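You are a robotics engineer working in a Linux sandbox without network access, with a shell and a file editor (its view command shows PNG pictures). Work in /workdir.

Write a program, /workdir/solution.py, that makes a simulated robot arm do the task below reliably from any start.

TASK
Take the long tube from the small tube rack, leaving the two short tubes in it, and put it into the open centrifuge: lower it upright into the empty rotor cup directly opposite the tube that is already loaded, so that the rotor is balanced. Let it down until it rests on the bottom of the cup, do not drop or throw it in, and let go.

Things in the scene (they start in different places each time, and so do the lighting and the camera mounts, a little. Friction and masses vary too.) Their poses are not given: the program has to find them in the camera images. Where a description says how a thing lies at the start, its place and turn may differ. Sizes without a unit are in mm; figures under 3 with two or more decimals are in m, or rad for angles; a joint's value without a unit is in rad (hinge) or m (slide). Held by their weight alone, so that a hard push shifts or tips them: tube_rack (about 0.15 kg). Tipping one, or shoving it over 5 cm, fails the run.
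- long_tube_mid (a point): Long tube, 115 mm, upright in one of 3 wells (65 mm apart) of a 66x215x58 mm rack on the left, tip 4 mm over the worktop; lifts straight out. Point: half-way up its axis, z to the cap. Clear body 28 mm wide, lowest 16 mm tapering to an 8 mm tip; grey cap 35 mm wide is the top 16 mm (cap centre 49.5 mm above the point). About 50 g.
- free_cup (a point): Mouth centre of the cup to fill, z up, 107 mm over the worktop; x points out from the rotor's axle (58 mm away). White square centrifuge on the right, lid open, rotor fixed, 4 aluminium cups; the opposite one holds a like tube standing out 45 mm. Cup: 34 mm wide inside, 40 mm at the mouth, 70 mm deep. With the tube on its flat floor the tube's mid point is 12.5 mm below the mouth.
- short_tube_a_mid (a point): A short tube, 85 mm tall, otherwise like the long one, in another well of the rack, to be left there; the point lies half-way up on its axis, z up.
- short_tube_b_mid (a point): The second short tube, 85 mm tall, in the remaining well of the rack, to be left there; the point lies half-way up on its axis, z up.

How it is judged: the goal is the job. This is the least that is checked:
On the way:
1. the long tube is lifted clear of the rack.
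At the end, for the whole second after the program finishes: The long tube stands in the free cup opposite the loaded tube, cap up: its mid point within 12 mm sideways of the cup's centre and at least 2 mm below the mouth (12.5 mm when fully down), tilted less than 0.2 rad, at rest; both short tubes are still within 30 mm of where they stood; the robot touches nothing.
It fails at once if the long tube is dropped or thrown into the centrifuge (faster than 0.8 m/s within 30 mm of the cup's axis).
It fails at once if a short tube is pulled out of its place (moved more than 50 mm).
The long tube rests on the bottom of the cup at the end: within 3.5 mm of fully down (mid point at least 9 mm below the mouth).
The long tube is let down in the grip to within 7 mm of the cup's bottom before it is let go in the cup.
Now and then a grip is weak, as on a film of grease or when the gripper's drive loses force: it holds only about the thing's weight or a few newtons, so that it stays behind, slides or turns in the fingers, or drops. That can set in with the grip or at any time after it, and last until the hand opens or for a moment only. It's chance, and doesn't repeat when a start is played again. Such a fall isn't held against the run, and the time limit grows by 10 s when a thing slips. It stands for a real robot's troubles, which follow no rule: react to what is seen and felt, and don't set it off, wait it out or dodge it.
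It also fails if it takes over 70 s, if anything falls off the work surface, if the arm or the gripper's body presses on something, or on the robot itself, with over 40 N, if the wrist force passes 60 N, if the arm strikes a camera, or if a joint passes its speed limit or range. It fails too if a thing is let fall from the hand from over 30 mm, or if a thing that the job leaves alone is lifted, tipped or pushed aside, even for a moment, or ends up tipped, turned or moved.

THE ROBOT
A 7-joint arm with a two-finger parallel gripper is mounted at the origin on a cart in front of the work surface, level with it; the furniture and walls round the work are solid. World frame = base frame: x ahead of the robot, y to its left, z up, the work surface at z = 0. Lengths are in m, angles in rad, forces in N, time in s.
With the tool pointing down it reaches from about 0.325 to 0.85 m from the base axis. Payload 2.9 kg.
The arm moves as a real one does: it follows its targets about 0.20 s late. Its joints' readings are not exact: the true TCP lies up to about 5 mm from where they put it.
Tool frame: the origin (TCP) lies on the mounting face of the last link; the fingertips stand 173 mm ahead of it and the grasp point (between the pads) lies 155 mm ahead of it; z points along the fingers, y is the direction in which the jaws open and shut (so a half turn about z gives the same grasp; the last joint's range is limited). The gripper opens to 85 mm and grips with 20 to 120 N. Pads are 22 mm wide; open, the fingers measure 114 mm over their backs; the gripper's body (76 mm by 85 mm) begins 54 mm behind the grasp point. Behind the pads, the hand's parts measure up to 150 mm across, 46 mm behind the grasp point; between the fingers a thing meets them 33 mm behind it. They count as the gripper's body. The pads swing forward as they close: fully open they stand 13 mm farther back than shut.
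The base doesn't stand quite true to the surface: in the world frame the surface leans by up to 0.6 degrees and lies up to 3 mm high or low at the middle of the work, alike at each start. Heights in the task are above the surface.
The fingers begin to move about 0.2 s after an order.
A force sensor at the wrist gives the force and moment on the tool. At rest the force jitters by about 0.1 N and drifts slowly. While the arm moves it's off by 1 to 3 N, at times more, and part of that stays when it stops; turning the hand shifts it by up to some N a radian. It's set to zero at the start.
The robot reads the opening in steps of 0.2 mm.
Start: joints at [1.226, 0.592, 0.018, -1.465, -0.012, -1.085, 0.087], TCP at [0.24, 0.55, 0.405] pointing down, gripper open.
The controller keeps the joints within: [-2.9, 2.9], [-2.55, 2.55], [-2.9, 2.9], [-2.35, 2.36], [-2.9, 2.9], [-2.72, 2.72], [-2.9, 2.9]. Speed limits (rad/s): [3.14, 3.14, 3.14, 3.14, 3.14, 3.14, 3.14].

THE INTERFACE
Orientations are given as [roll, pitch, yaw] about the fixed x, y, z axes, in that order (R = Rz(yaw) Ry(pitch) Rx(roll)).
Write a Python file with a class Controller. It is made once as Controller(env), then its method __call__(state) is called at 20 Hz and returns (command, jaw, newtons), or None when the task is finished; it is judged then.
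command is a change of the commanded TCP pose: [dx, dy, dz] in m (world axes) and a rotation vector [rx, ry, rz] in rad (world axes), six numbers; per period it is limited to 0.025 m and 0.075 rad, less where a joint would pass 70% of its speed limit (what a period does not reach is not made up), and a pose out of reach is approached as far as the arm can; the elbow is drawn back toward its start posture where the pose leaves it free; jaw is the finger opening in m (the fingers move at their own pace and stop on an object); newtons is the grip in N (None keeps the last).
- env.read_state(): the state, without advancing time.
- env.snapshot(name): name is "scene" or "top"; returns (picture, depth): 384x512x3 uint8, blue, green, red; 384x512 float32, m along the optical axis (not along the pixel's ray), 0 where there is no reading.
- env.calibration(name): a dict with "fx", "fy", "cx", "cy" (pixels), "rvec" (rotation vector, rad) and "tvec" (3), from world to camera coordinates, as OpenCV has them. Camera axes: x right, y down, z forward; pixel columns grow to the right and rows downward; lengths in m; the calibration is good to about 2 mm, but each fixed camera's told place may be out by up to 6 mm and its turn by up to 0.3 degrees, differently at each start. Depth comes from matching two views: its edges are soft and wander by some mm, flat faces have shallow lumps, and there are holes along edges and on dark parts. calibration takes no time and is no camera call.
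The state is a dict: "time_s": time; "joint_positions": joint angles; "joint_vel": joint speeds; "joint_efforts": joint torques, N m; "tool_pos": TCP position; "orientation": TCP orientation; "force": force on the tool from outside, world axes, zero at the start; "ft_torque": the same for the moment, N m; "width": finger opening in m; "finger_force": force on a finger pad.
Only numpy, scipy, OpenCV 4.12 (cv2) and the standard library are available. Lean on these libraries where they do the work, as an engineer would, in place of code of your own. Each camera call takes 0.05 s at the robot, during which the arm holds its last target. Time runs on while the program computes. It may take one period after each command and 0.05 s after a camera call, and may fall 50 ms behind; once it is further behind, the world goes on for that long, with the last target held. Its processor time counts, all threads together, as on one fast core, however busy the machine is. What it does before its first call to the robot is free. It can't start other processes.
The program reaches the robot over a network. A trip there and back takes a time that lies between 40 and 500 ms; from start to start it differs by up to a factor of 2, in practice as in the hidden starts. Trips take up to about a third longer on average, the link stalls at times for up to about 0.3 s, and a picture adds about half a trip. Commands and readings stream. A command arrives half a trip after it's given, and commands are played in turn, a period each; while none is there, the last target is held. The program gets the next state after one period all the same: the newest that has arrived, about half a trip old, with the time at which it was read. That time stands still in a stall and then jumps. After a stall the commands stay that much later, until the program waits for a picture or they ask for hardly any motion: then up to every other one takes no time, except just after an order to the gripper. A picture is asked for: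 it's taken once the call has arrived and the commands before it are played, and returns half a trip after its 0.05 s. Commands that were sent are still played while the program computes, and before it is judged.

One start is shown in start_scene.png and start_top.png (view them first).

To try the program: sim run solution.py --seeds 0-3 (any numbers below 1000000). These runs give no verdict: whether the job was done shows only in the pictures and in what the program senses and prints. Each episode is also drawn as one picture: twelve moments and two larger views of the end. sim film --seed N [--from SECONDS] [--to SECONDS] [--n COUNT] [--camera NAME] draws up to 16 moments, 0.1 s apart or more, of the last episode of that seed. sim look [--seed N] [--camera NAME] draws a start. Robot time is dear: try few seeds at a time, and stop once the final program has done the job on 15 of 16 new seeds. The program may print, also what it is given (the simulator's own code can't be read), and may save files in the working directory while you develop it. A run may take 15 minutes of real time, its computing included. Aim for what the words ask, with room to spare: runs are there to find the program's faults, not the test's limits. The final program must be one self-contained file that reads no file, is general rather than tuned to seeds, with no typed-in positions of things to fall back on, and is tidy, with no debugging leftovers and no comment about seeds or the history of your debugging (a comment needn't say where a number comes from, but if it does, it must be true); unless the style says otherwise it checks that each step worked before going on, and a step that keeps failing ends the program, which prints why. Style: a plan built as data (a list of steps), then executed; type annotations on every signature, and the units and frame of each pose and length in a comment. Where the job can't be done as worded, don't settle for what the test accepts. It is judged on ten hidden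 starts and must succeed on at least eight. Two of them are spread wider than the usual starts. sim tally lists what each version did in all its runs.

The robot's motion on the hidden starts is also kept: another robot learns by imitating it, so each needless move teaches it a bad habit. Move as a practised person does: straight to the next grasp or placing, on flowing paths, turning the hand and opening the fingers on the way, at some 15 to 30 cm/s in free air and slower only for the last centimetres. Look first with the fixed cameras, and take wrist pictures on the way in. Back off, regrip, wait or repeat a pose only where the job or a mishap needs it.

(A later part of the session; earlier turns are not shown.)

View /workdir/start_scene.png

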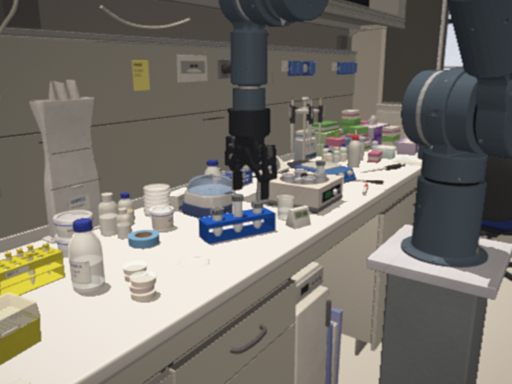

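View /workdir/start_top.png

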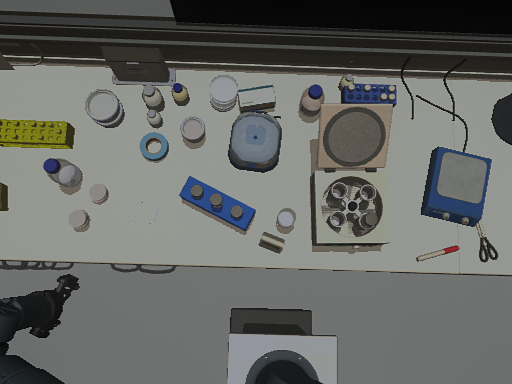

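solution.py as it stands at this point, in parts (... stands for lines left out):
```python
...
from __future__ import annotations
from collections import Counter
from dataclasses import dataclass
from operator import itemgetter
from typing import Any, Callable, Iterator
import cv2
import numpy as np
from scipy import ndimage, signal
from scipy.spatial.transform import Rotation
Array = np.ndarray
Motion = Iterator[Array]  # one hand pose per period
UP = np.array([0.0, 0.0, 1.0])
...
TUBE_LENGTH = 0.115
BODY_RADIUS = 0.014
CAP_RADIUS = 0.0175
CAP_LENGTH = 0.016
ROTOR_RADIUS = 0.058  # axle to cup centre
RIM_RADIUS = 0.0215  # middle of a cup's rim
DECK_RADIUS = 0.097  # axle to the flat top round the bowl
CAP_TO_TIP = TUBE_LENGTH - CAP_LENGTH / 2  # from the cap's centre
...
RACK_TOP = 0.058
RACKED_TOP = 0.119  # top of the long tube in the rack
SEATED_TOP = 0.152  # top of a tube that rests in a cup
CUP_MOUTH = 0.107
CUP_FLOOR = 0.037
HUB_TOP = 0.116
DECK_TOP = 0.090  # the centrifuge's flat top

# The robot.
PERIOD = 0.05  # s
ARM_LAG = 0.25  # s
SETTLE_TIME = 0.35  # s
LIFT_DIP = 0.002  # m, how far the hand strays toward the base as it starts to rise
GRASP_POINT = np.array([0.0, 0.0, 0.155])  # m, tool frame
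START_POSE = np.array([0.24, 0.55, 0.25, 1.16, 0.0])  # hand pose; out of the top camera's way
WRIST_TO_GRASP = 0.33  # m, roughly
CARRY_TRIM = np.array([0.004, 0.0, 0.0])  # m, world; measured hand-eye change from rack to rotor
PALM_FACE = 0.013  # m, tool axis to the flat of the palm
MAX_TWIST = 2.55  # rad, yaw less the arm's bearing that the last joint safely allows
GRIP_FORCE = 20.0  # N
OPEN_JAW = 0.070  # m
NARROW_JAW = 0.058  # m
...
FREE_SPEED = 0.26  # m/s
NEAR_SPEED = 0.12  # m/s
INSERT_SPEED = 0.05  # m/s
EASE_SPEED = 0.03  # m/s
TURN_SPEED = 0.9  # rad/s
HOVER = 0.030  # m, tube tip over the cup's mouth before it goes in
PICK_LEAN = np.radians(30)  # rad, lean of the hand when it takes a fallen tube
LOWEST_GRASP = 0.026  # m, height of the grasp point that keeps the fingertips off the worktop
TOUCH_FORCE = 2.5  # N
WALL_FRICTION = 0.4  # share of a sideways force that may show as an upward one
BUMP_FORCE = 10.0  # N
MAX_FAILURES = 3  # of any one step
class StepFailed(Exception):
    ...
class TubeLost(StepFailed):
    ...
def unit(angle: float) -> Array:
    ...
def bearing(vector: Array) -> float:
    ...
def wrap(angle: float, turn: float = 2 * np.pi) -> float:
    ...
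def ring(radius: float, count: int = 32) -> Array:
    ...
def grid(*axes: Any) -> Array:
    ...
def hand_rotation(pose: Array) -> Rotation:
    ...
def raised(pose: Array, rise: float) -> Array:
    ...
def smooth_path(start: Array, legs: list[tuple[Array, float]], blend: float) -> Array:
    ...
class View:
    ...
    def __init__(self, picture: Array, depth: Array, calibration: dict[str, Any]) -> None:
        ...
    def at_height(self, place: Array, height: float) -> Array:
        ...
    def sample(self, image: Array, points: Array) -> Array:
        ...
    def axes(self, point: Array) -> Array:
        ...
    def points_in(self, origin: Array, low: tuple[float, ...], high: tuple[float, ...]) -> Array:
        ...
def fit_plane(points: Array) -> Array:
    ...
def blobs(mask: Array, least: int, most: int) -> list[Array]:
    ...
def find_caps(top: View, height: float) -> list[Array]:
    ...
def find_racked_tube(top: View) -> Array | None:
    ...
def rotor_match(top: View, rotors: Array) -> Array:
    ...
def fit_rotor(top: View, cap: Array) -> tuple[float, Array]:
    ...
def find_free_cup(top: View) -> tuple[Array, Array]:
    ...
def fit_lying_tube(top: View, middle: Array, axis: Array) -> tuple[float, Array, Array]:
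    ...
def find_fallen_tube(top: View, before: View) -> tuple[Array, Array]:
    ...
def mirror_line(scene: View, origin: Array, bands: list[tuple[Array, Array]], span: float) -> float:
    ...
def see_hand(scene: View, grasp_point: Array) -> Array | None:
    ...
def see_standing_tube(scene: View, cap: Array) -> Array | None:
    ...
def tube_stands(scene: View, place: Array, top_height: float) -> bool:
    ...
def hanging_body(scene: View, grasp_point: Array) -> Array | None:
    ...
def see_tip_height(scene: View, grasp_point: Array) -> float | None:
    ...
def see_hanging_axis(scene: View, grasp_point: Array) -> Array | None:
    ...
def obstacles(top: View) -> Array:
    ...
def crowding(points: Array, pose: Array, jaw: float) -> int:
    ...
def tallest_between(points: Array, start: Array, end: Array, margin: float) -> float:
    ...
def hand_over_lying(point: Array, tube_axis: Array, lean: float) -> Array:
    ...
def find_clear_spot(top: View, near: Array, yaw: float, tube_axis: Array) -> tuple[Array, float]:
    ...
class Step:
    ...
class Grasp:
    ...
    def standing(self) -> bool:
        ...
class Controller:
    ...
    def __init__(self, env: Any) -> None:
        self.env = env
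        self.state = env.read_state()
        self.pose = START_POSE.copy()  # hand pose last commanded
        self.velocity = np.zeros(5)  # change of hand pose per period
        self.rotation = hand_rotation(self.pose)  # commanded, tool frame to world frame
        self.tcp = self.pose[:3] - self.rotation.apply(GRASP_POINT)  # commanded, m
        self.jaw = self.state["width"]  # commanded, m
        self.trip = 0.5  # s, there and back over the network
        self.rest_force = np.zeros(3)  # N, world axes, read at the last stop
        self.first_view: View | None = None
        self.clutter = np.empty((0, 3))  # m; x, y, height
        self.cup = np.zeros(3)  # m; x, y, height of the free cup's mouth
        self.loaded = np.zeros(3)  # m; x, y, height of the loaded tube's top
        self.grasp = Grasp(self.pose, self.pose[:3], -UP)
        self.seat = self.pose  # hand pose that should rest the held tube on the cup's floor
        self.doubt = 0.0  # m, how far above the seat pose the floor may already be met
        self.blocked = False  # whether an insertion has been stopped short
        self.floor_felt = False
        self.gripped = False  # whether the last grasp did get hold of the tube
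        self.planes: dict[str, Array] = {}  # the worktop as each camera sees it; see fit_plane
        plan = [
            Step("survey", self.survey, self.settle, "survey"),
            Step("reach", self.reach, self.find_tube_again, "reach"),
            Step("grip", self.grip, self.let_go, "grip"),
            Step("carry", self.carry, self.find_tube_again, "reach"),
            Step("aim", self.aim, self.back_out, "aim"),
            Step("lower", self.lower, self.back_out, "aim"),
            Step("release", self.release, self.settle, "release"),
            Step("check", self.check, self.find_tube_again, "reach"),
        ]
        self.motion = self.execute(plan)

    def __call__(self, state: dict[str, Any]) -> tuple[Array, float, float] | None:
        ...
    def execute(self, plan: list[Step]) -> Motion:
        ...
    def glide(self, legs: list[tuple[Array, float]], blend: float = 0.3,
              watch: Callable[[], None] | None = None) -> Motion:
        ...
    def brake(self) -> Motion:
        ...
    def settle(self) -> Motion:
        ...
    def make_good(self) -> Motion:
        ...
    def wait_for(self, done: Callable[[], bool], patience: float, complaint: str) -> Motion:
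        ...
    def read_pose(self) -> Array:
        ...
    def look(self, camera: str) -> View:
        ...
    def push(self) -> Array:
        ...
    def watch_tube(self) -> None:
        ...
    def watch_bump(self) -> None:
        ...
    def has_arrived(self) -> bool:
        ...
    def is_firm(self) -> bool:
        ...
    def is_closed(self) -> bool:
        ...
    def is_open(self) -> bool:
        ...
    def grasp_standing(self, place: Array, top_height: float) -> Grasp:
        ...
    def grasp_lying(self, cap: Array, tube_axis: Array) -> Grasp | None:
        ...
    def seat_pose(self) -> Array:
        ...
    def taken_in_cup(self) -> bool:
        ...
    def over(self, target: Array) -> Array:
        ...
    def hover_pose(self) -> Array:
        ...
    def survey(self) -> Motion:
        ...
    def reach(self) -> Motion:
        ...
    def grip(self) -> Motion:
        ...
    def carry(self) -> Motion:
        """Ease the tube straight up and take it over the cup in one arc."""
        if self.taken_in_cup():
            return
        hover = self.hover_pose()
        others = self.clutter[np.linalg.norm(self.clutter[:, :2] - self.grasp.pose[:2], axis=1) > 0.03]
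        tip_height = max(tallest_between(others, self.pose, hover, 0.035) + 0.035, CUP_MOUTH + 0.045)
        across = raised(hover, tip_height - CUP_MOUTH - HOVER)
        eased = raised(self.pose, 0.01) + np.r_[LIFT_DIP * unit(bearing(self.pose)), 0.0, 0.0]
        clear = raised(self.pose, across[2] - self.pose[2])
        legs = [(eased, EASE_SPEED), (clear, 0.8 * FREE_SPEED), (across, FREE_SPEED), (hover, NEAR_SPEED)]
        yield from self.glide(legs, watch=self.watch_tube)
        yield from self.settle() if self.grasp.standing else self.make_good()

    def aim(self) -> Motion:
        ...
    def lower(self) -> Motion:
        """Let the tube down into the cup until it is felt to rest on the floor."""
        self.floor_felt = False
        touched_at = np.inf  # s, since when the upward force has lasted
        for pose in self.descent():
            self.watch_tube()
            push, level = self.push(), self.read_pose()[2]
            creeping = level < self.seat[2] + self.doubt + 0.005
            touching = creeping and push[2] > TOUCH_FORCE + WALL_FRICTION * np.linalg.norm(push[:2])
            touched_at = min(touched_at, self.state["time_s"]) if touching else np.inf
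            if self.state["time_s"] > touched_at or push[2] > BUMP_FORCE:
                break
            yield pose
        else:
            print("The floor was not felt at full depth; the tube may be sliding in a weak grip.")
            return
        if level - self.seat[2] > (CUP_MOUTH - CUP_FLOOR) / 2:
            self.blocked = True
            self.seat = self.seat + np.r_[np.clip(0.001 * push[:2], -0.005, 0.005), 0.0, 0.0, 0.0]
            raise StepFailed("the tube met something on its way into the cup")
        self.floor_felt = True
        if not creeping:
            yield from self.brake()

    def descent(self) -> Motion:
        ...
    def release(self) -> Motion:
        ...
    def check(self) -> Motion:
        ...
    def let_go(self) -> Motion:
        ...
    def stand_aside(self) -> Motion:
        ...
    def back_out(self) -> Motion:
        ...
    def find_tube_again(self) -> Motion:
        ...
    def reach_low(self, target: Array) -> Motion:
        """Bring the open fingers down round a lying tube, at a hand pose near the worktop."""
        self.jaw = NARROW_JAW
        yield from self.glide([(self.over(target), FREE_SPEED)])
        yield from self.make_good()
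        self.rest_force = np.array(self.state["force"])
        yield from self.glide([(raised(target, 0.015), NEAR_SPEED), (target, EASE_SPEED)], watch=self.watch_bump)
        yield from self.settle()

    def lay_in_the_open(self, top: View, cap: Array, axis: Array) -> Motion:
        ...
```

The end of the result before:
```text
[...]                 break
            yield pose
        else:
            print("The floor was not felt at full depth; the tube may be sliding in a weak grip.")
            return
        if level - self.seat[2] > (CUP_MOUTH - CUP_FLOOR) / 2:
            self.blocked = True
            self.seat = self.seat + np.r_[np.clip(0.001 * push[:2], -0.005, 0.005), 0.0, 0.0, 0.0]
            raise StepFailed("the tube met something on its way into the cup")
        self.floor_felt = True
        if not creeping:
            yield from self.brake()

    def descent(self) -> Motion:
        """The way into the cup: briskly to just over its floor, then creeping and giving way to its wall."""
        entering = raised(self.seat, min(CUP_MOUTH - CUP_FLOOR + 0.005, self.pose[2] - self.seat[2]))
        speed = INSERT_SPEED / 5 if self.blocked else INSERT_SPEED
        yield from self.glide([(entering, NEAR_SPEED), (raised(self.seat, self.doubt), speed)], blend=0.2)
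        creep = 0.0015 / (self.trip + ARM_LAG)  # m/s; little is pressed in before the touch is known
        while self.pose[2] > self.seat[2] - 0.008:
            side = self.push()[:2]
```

```bash
cd /workdir; python3 - <<'E'
s=open('solution.py').read()
def rep(a,b):
    global s
    assert s.count(a)==1,(s.count(a),a)
    s=s.replace(a,b)
rep("LIFT_DIP = 0.002  # m, how far the hand strays toward the base as it starts to rise","LIFT_LEAD = 0.002  # m outward, against the hand's dip toward the base as it starts to rise")
rep("LIFT_DIP * unit","LIFT_LEAD * unit")
rep('''        yield from self.glide([(raised(target, 0.015), NEAR_SPEED), (target, EASE_SPEED)], watch=self.watch_bump)
''','''        legs = [(raised(target, 0.015), NEAR_SPEED), (target, EASE_SPEED)]
        yield from self.glide(legs, watch=self.watch_bump)
''')
rep('''        yield from self.settle() if self.grasp.standing else self.make_good()''','''        yield from (self.settle() if self.grasp.standing else self.make_good())''')
rep("        self.floor_felt = False\n        self.gripped","        self.floor_felt = False  # whether the last insertion ended on the cup's floor\n        self.gripped")
open('solution.py','w').write(s)
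import ast
for n in ast.walk(ast.parse(s)):
    if isinstance(n,ast.FunctionDef):
        assert n.returns is not None and all(a.annotation or a.arg=='self' for a in n.args.args),n.name
    assert not isinstance(n,ast.Lambda)
import re
for w in set(re.findall(r'^(?:def )?([A-Za-z_]+)(?: =|\()',s,re.M))|set(re.findall(r'def (\w+)',s)):
    if len(re.findall(r'\b'+w+r'\b',s))<2: print('unused',w)
E
sim run solution.py --seeds 200-207 | tee f1.txt
```

```text
unused __call__
seed 200: ran (17.42 s, 0.14 s of it while the program computed)
  peaks (forces smoothed over 0.04 s; joint_speed as a share of its limit): {'wrist_N': 14.58, 'joint_speed': 0.34}
  printed:
    15.9 s: the long tube stands in the cup opposite the loaded one.
seed 201: ran (17.17 s, 0.13 s of it while the program computed)
  peaks (forces smoothed over 0.04 s; joint_speed as a share of its limit): {'wrist_N': 14.92, 'joint_speed': 0.38}
  printed:
    15.7 s: the long tube stands in the cup opposite the loaded one.
seed 202: ran (17.11 s, 0.15 s of it while the program computed)
  peaks (forces smoothed over 0.04 s; joint_speed as a share of its limit): {'wrist_N': 12.57, 'joint_speed': 0.38}
  printed:
    15.7 s: the long tube stands in the cup opposite the loaded one.
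seed 203: ran (15.26 s, 0.14 s of it while the program computed)
  peaks (forces smoothed over 0.04 s; joint_speed as a share of its limit): {'wrist_N': 24.46, 'joint_speed': 0.32}
  printed:
    13.8 s: the long tube stands in the cup opposite the loaded one.
seed 204: ran (18.26 s, 0.11 s of it while the program computed)
  peaks (forces smoothed over 0.04 s; joint_speed as a share of its limit): {'wrist_N': 12.08, 'joint_speed': 0.35}
  printed:
    16.8 s: the long tube stands in the cup opposite the loaded one.
seed 205: ran (18.31 s, 0.12 s of it while the program computed)
  peaks (forces smoothed over 0.04 s; joint_speed as a share of its limit): {'wrist_N': 3.36, 'joint_speed': 0.33}
  printed:
    16.8 s: the long tube stands in the cup opposite the loaded one.
seed 206: ran (17.65 s, 0.14 s of it while the program computed)
  peaks (forces smoothed over 0.04 s; joint_speed as a share of its limit): {'wrist_N': 24.39, 'joint_speed': 0.38}
  printed:
    16.2 s: the long tube stands in the cup opposite the loaded one.
seed 207: ran (17.36 s, 0.16 s of it while the program computed)
  peaks (forces smoothed over 0.04 s; joint_speed as a share of its limit): {'wrist_N': 13.56, 'joint_speed': 0.35}
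  printed:
    15.9 s: the long tube stands in the cup opposite the loaded one.
seed 200 drawn, picture: /workdir/pics/film_74_200.png
seed 201 drawn, picture: /workdir/pics/film_74_201.png
seed 202 drawn, picture: /workdir/pics/film_74_202.png
seed 203 drawn, picture: /workdir/pics/film_74_203.png
seed 204 drawn, picture: /workdir/pics/film_74_204.png
seed 205 drawn, picture: /workdir/pics/film_74_205.png
seed 206 drawn, picture: /workdir/pics/film_74_206.png
seed 207 drawn, picture: /workdir/pics/film_74_207.png
8 run
```

```bash
cd /workdir; sim run solution.py --seeds 208-215 | tee f2.txt | grep -v drawn; cat > mont.py <<'E'
import cv2,re,numpy as np
fs=re.findall(r'picture: (\S+)',open('f1.txt').read()+open('f2.txt').read())
T=[]
for f in fs:
    im=cv2.imread(f)[675:,600:][145:310,200:440];im=cv2.resize(im,None,fx=2,fy=2,interpolation=cv2.INTER_CUBIC)
    im=np.clip(im*(130/im.mean()),0,255).astype('u1');cv2.putText(im,f[-7:-4],(5,20),0,.7,(0,255,255),2);T.append(im)
cv2.imwrite('a.png',np.vstack([np.hstack(T[i:i+4]) for i in range(0,16,4)]))
E
python3 mont.py
```

View /workdir/a.png

```text
seed 208: ran (18.07 s, 0.14 s of it while the program computed)
  peaks (forces smoothed over 0.04 s; joint_speed as a share of its limit): {'wrist_N': 14.37, 'joint_speed': 0.36}
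  printed:
    16.6 s: the long tube stands in the cup opposite the loaded one.
seed 209: ran (22.37 s, 0.14 s of it while the program computed)
  peaks (forces smoothed over 0.04 s; joint_speed as a share of its limit): {'wrist_N': 2.34, 'joint_speed': 0.33}
  printed:
    The floor was not felt at full depth; the tube may be sliding in a weak grip.
    20.9 s: the long tube stands in the cup opposite the loaded one.
seed 210: ran (18.12 s, 0.14 s of it while the program computed)
  peaks (forces smoothed over 0.04 s; joint_speed as a share of its limit): {'wrist_N': 17.44, 'joint_speed': 0.38}
  printed:
    16.7 s: the long tube stands in the cup opposite the loaded one.
seed 211: ran (18.61 s, 0.13 s of it while the program computed)
  peaks (forces smoothed over 0.04 s; joint_speed as a share of its limit): {'wrist_N': 11.81, 'joint_speed': 0.34}
  printed:
    17.1 s: the long tube stands in the cup opposite the loaded one.
seed 212: ran (18.92 s, 0.09 s of it while the program computed)
  peaks (forces smoothed over 0.04 s; joint_speed as a share of its limit): {'wrist_N': 12.9, 'joint_speed': 0.33}
  printed:
    17.4 s: the long tube stands in the cup opposite the loaded one.
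seed 213: ran (18.92 s, 0.12 s of it while the program computed)
  peaks (forces smoothed over 0.04 s; joint_speed as a share of its limit): {'wrist_N': 21.37, 'joint_speed': 0.35}
  printed:
    17.4 s: the long tube stands in the cup opposite the loaded one.
seed 214: ran (19.32 s, 0.08 s of it while the program computed)
  peaks (forces smoothed over 0.04 s; joint_speed as a share of its limit): {'wrist_N': 14.79, 'joint_speed': 0.35}
  printed:
    17.8 s: the long tube stands in the cup opposite the loaded one.
seed 215: ran (17.45 s, 0.12 s of it while the program computed)
  peaks (forces smoothed over 0.04 s; joint_speed as a share of its limit): {'wrist_N': 15.33, 'joint_speed': 0.34}
  printed:
    16.0 s: the long tube stands in the cup opposite the loaded one.
8 run
```

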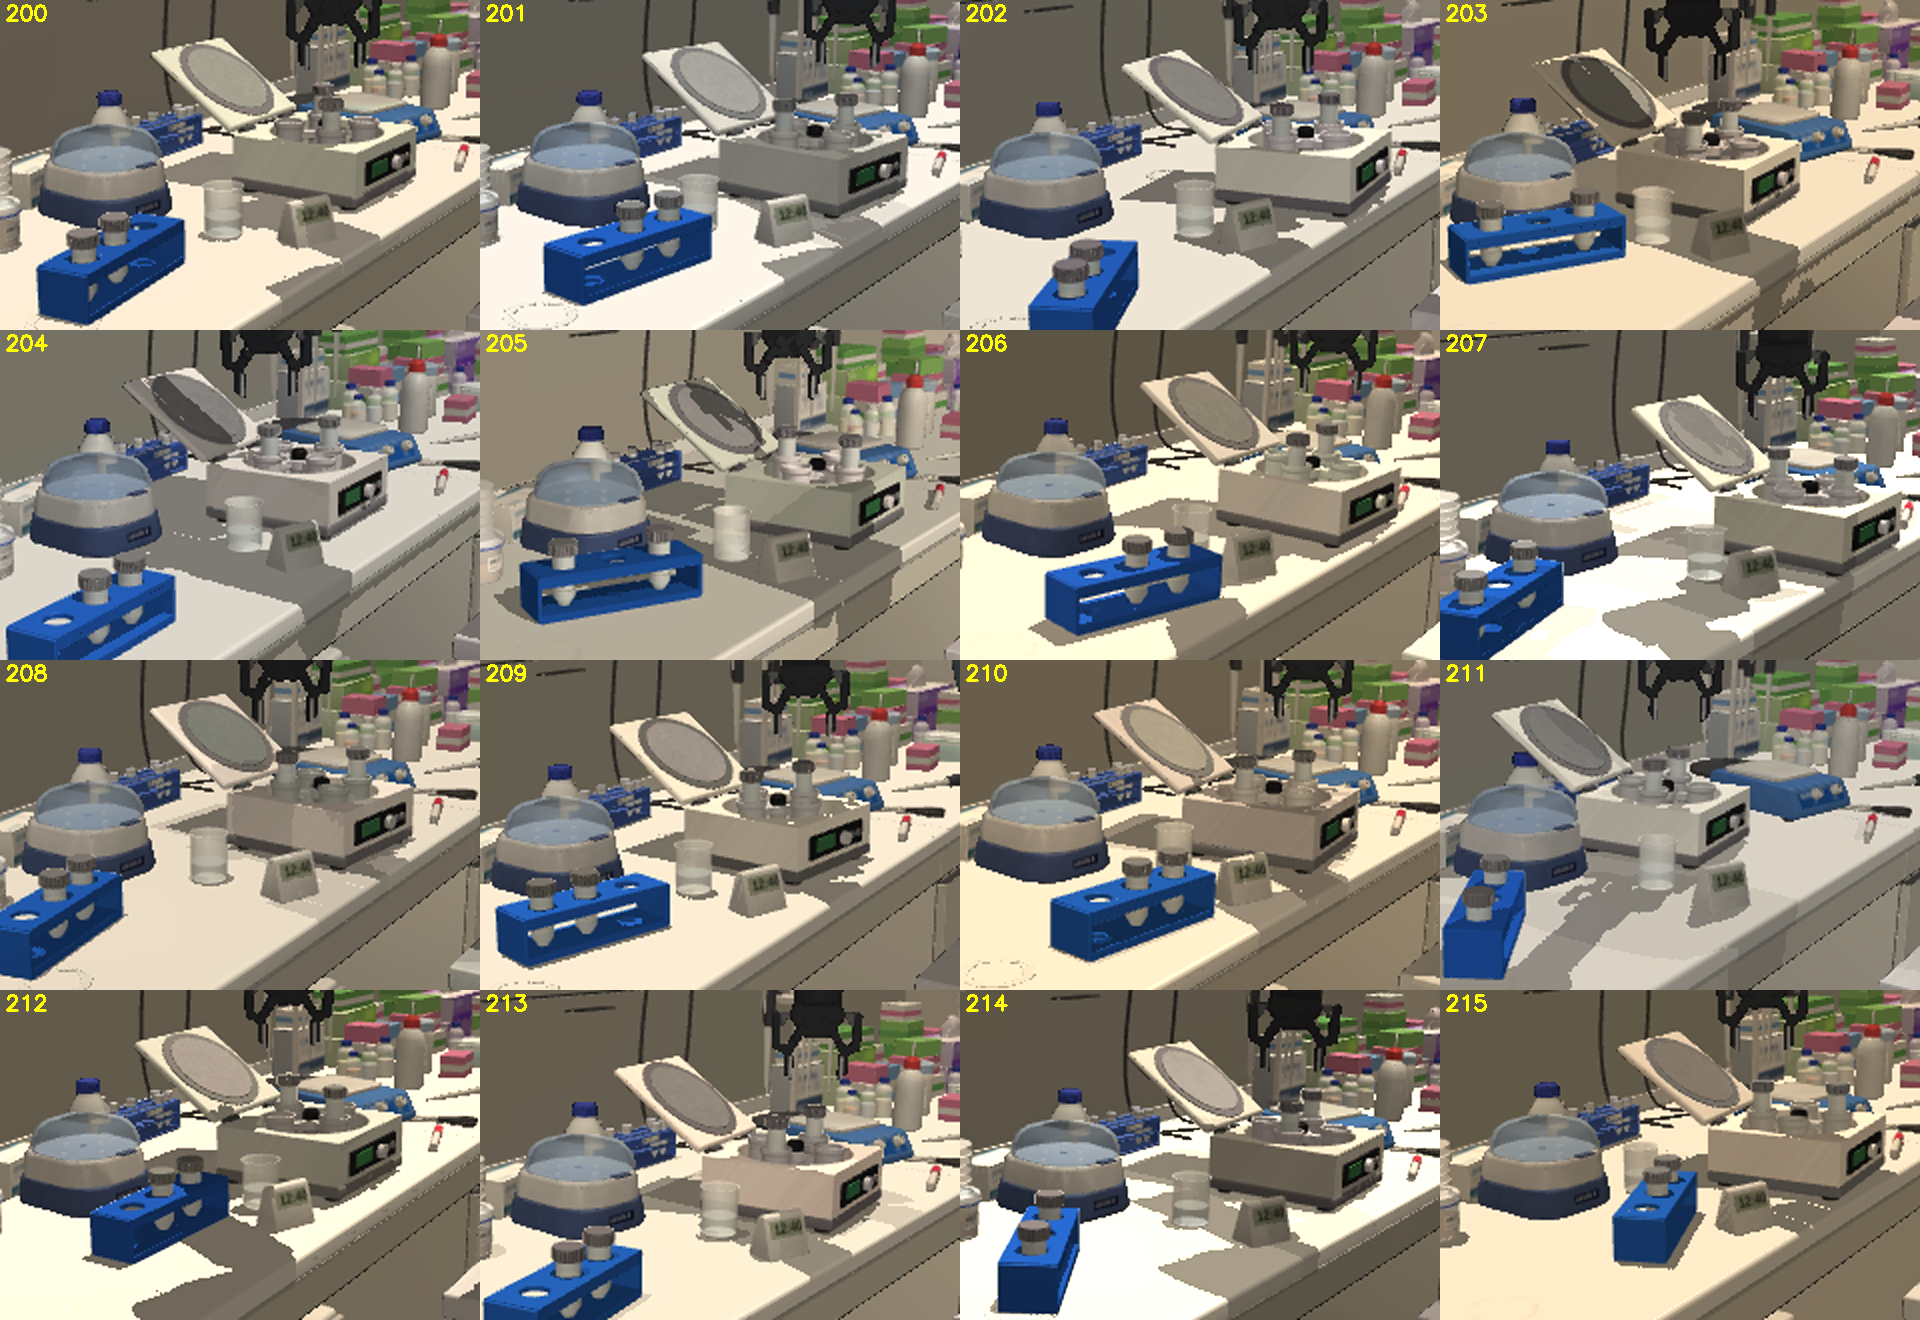

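```bash
cd /workdir; sim film --seed 209 --from 13 --to 20.5 --n 16 --camera scene; sim film --seed 205 --from 12.5 --to 16.3 --n 16 --camera scene; sim tally | tail -8; python3 -c "
import cv2,glob,os
for f in sorted(glob.glob('pics/*'),key=os.path.getmtime)[-2:]: print(f,cv2.imread(f).shape)"
```

```text
picture: /workdir/pics/part_0_209.png
picture: /workdir/pics/part_1_205.png
version 7, dev.py: 8 runs, on seeds 10-17; peak wrist force 25 N, highest fall 0 mm, largest shift of a thing to be left alone 3 mm
version 8, m1.py: 1 runs, on seeds 10; peak wrist force 61 N, highest fall 29 mm, largest shift of a thing to be left alone 1 mm
version 9, m2.py: 1 runs, on seeds 11; peak wrist force 11 N, highest fall 0 mm, largest shift of a thing to be left alone 1 mm
version 10, m3.py: 1 runs, on seeds 12; peak wrist force 46 N, highest fall 0 mm, largest shift of a thing to be left alone 1 mm
version 11, dev.py: 4 runs, on seeds 15-18; peak wrist force 26 N, highest fall 0 mm, largest shift of a thing to be left alone 2 mm
version 12, m1.py: 1 runs, on seeds 10; peak wrist force 62 N, highest fall 28 mm, largest shift of a thing to be left alone 1 mm
version 13, m1.py: 2 runs, on seeds 10-11; peak wrist force 5 N, highest fall 48 mm, largest shift of a thing to be left alone 1 mm
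version 14, solution.py as it stands: 16 runs, on seeds 200-215; peak wrist force 24 N, highest fall 0 mm, largest shift of a thing to be left alone 4 mm
pics/part_0_209.png (900, 1200, 3)
pics/part_1_205.png (900, 1200, 3)
```

```bash
cd /workdir; python3 -c "
import cv2,numpy as np
R=[]
for f in ('pics/part_0_209.png','pics/part_1_205.png'):
    im=cv2.imread(f);T=[im[r*225+65:r*225+130,c*300+155:c*300+205] for r in range(4) for c in range(4)]
    T=[cv2.resize(t,None,fx=4.5,fy=4.5,interpolation=cv2.INTER_CUBIC) for t in T];R+=[np.hstack(T[:8]),np.hstack(T[8:])]
cv2.imwrite('a.png',np.clip(np.vstack(R)*1.5,0,255).astype('u1'))"; sim tally | head -8; mkdir -p dev; mv an*.py v*.py t7.py t9.py m[123].py mont.py off.py pl.py exp.py percep.py collect.py look1.py dev.py devtail.py drop*.py *.txt data logs looks b.png c.png dev/; ls
```

View /workdir/a.png

```text
versions 1-2: 10 runs
version 3, dev.py: 6 runs, on seeds 2-7; peak wrist force 16 N, highest fall 0 mm, largest shift of a thing to be left alone 7 mm
version 4, drop.py: 4 runs, on seeds 2-5; peak wrist force 3 N, highest fall 169 mm, largest shift of a thing to be left alone 74 mm
version 5, drop.py: 4 runs, on seeds 2-5; peak wrist force 34 N, highest fall 154 mm, largest shift of a thing to be left alone 74 mm
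version 6, look1.py: 24 runs, on seeds 100-123; peak wrist force 0 N, highest fall 0 mm, largest shift of a thing to be left alone 0 mm
version 7, dev.py: 8 runs, on seeds 10-17; peak wrist force 25 N, highest fall 0 mm, largest shift of a thing to be left alone 3 mm
version 8, m1.py: 1 runs, on seeds 10; peak wrist force 61 N, highest fall 29 mm, largest shift of a thing to be left alone 1 mm
version 9, m2.py: 1 runs, on seeds 11; peak wrist force 11 N, highest fall 0 mm, largest shift of a thing to be left alone 1 mm
a.png
dev
pics
solution.py
start_scene.png
start_top.png
```

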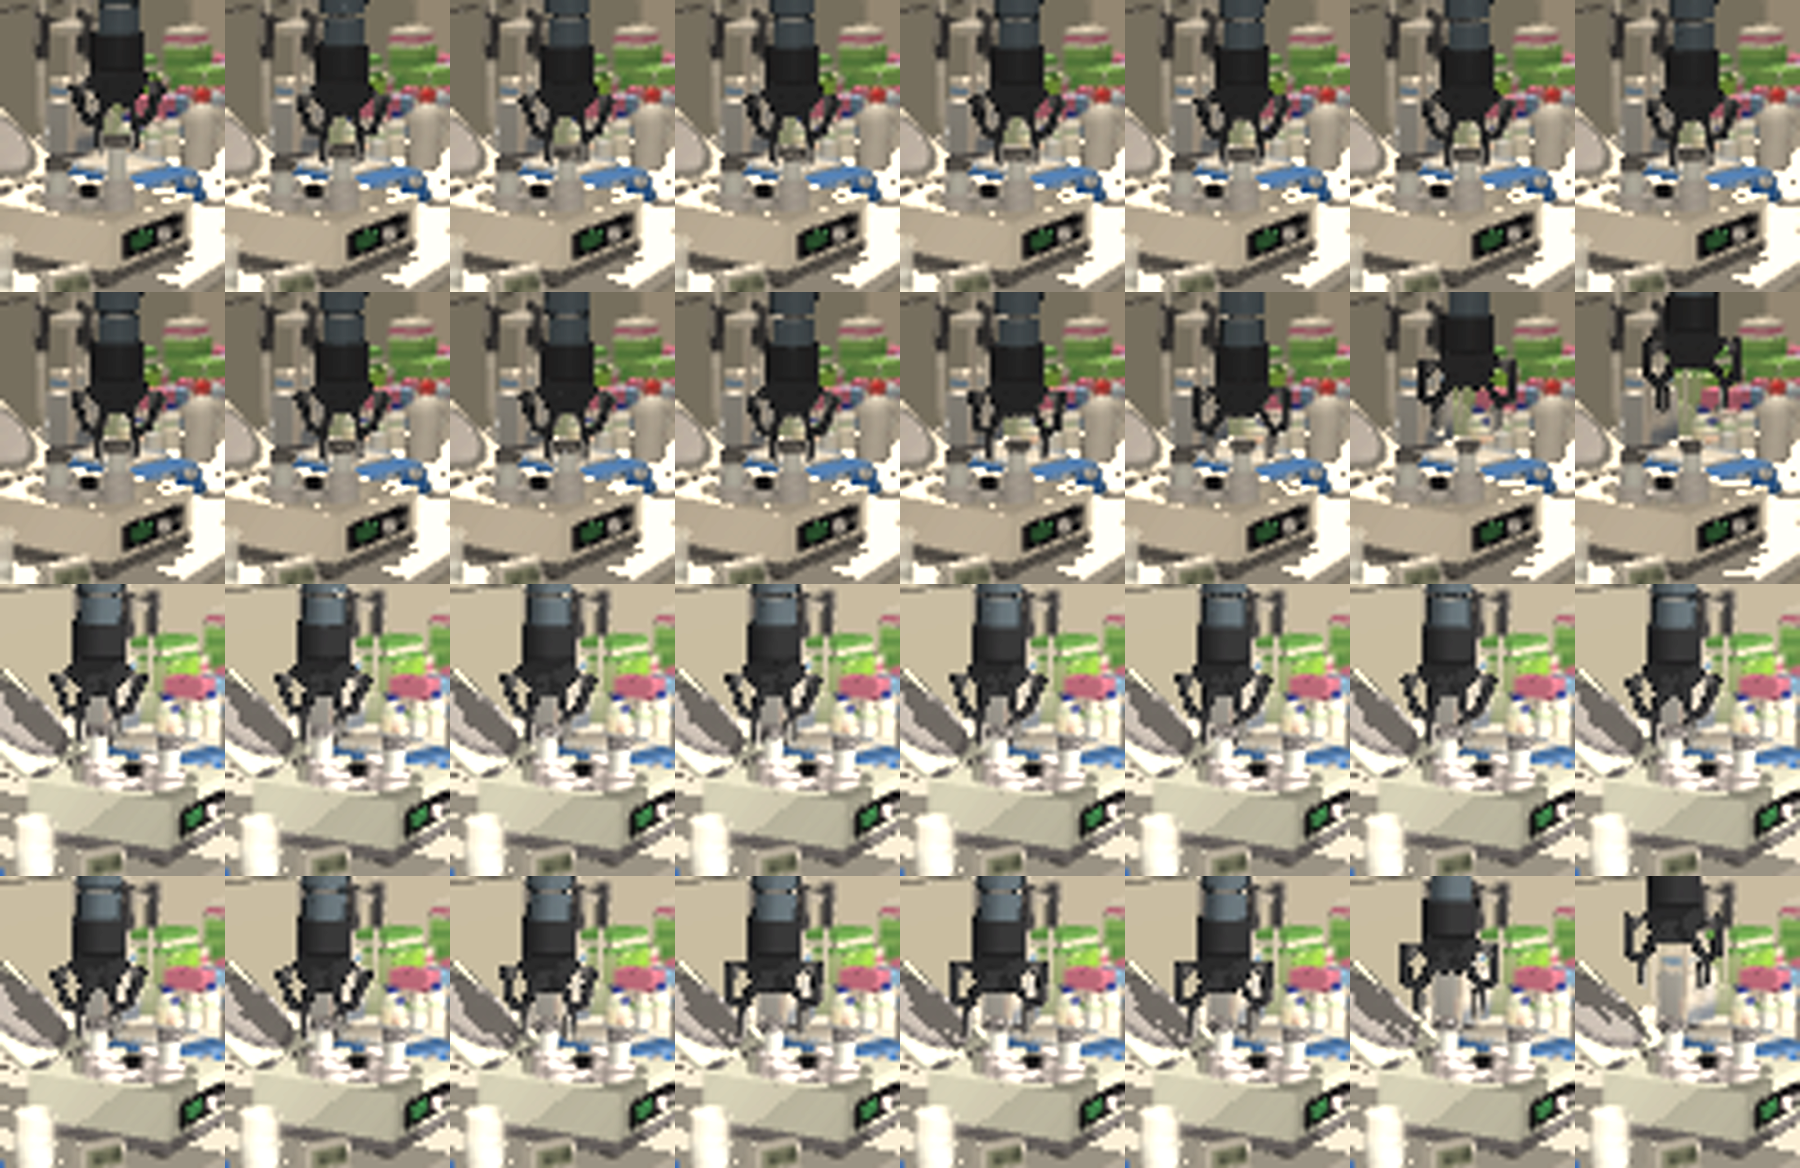

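```bash
cd /workdir; rm -f a.png; rm -rf __pycache__; sim tally | tail -1; wc -l solution.py
```

```text
version 14, solution.py as it stands: 16 runs, on seeds 200-215; peak wrist force 24 N, highest fall 0 mm, largest shift of a thing to be left alone 4 mm
915 solution.py
```

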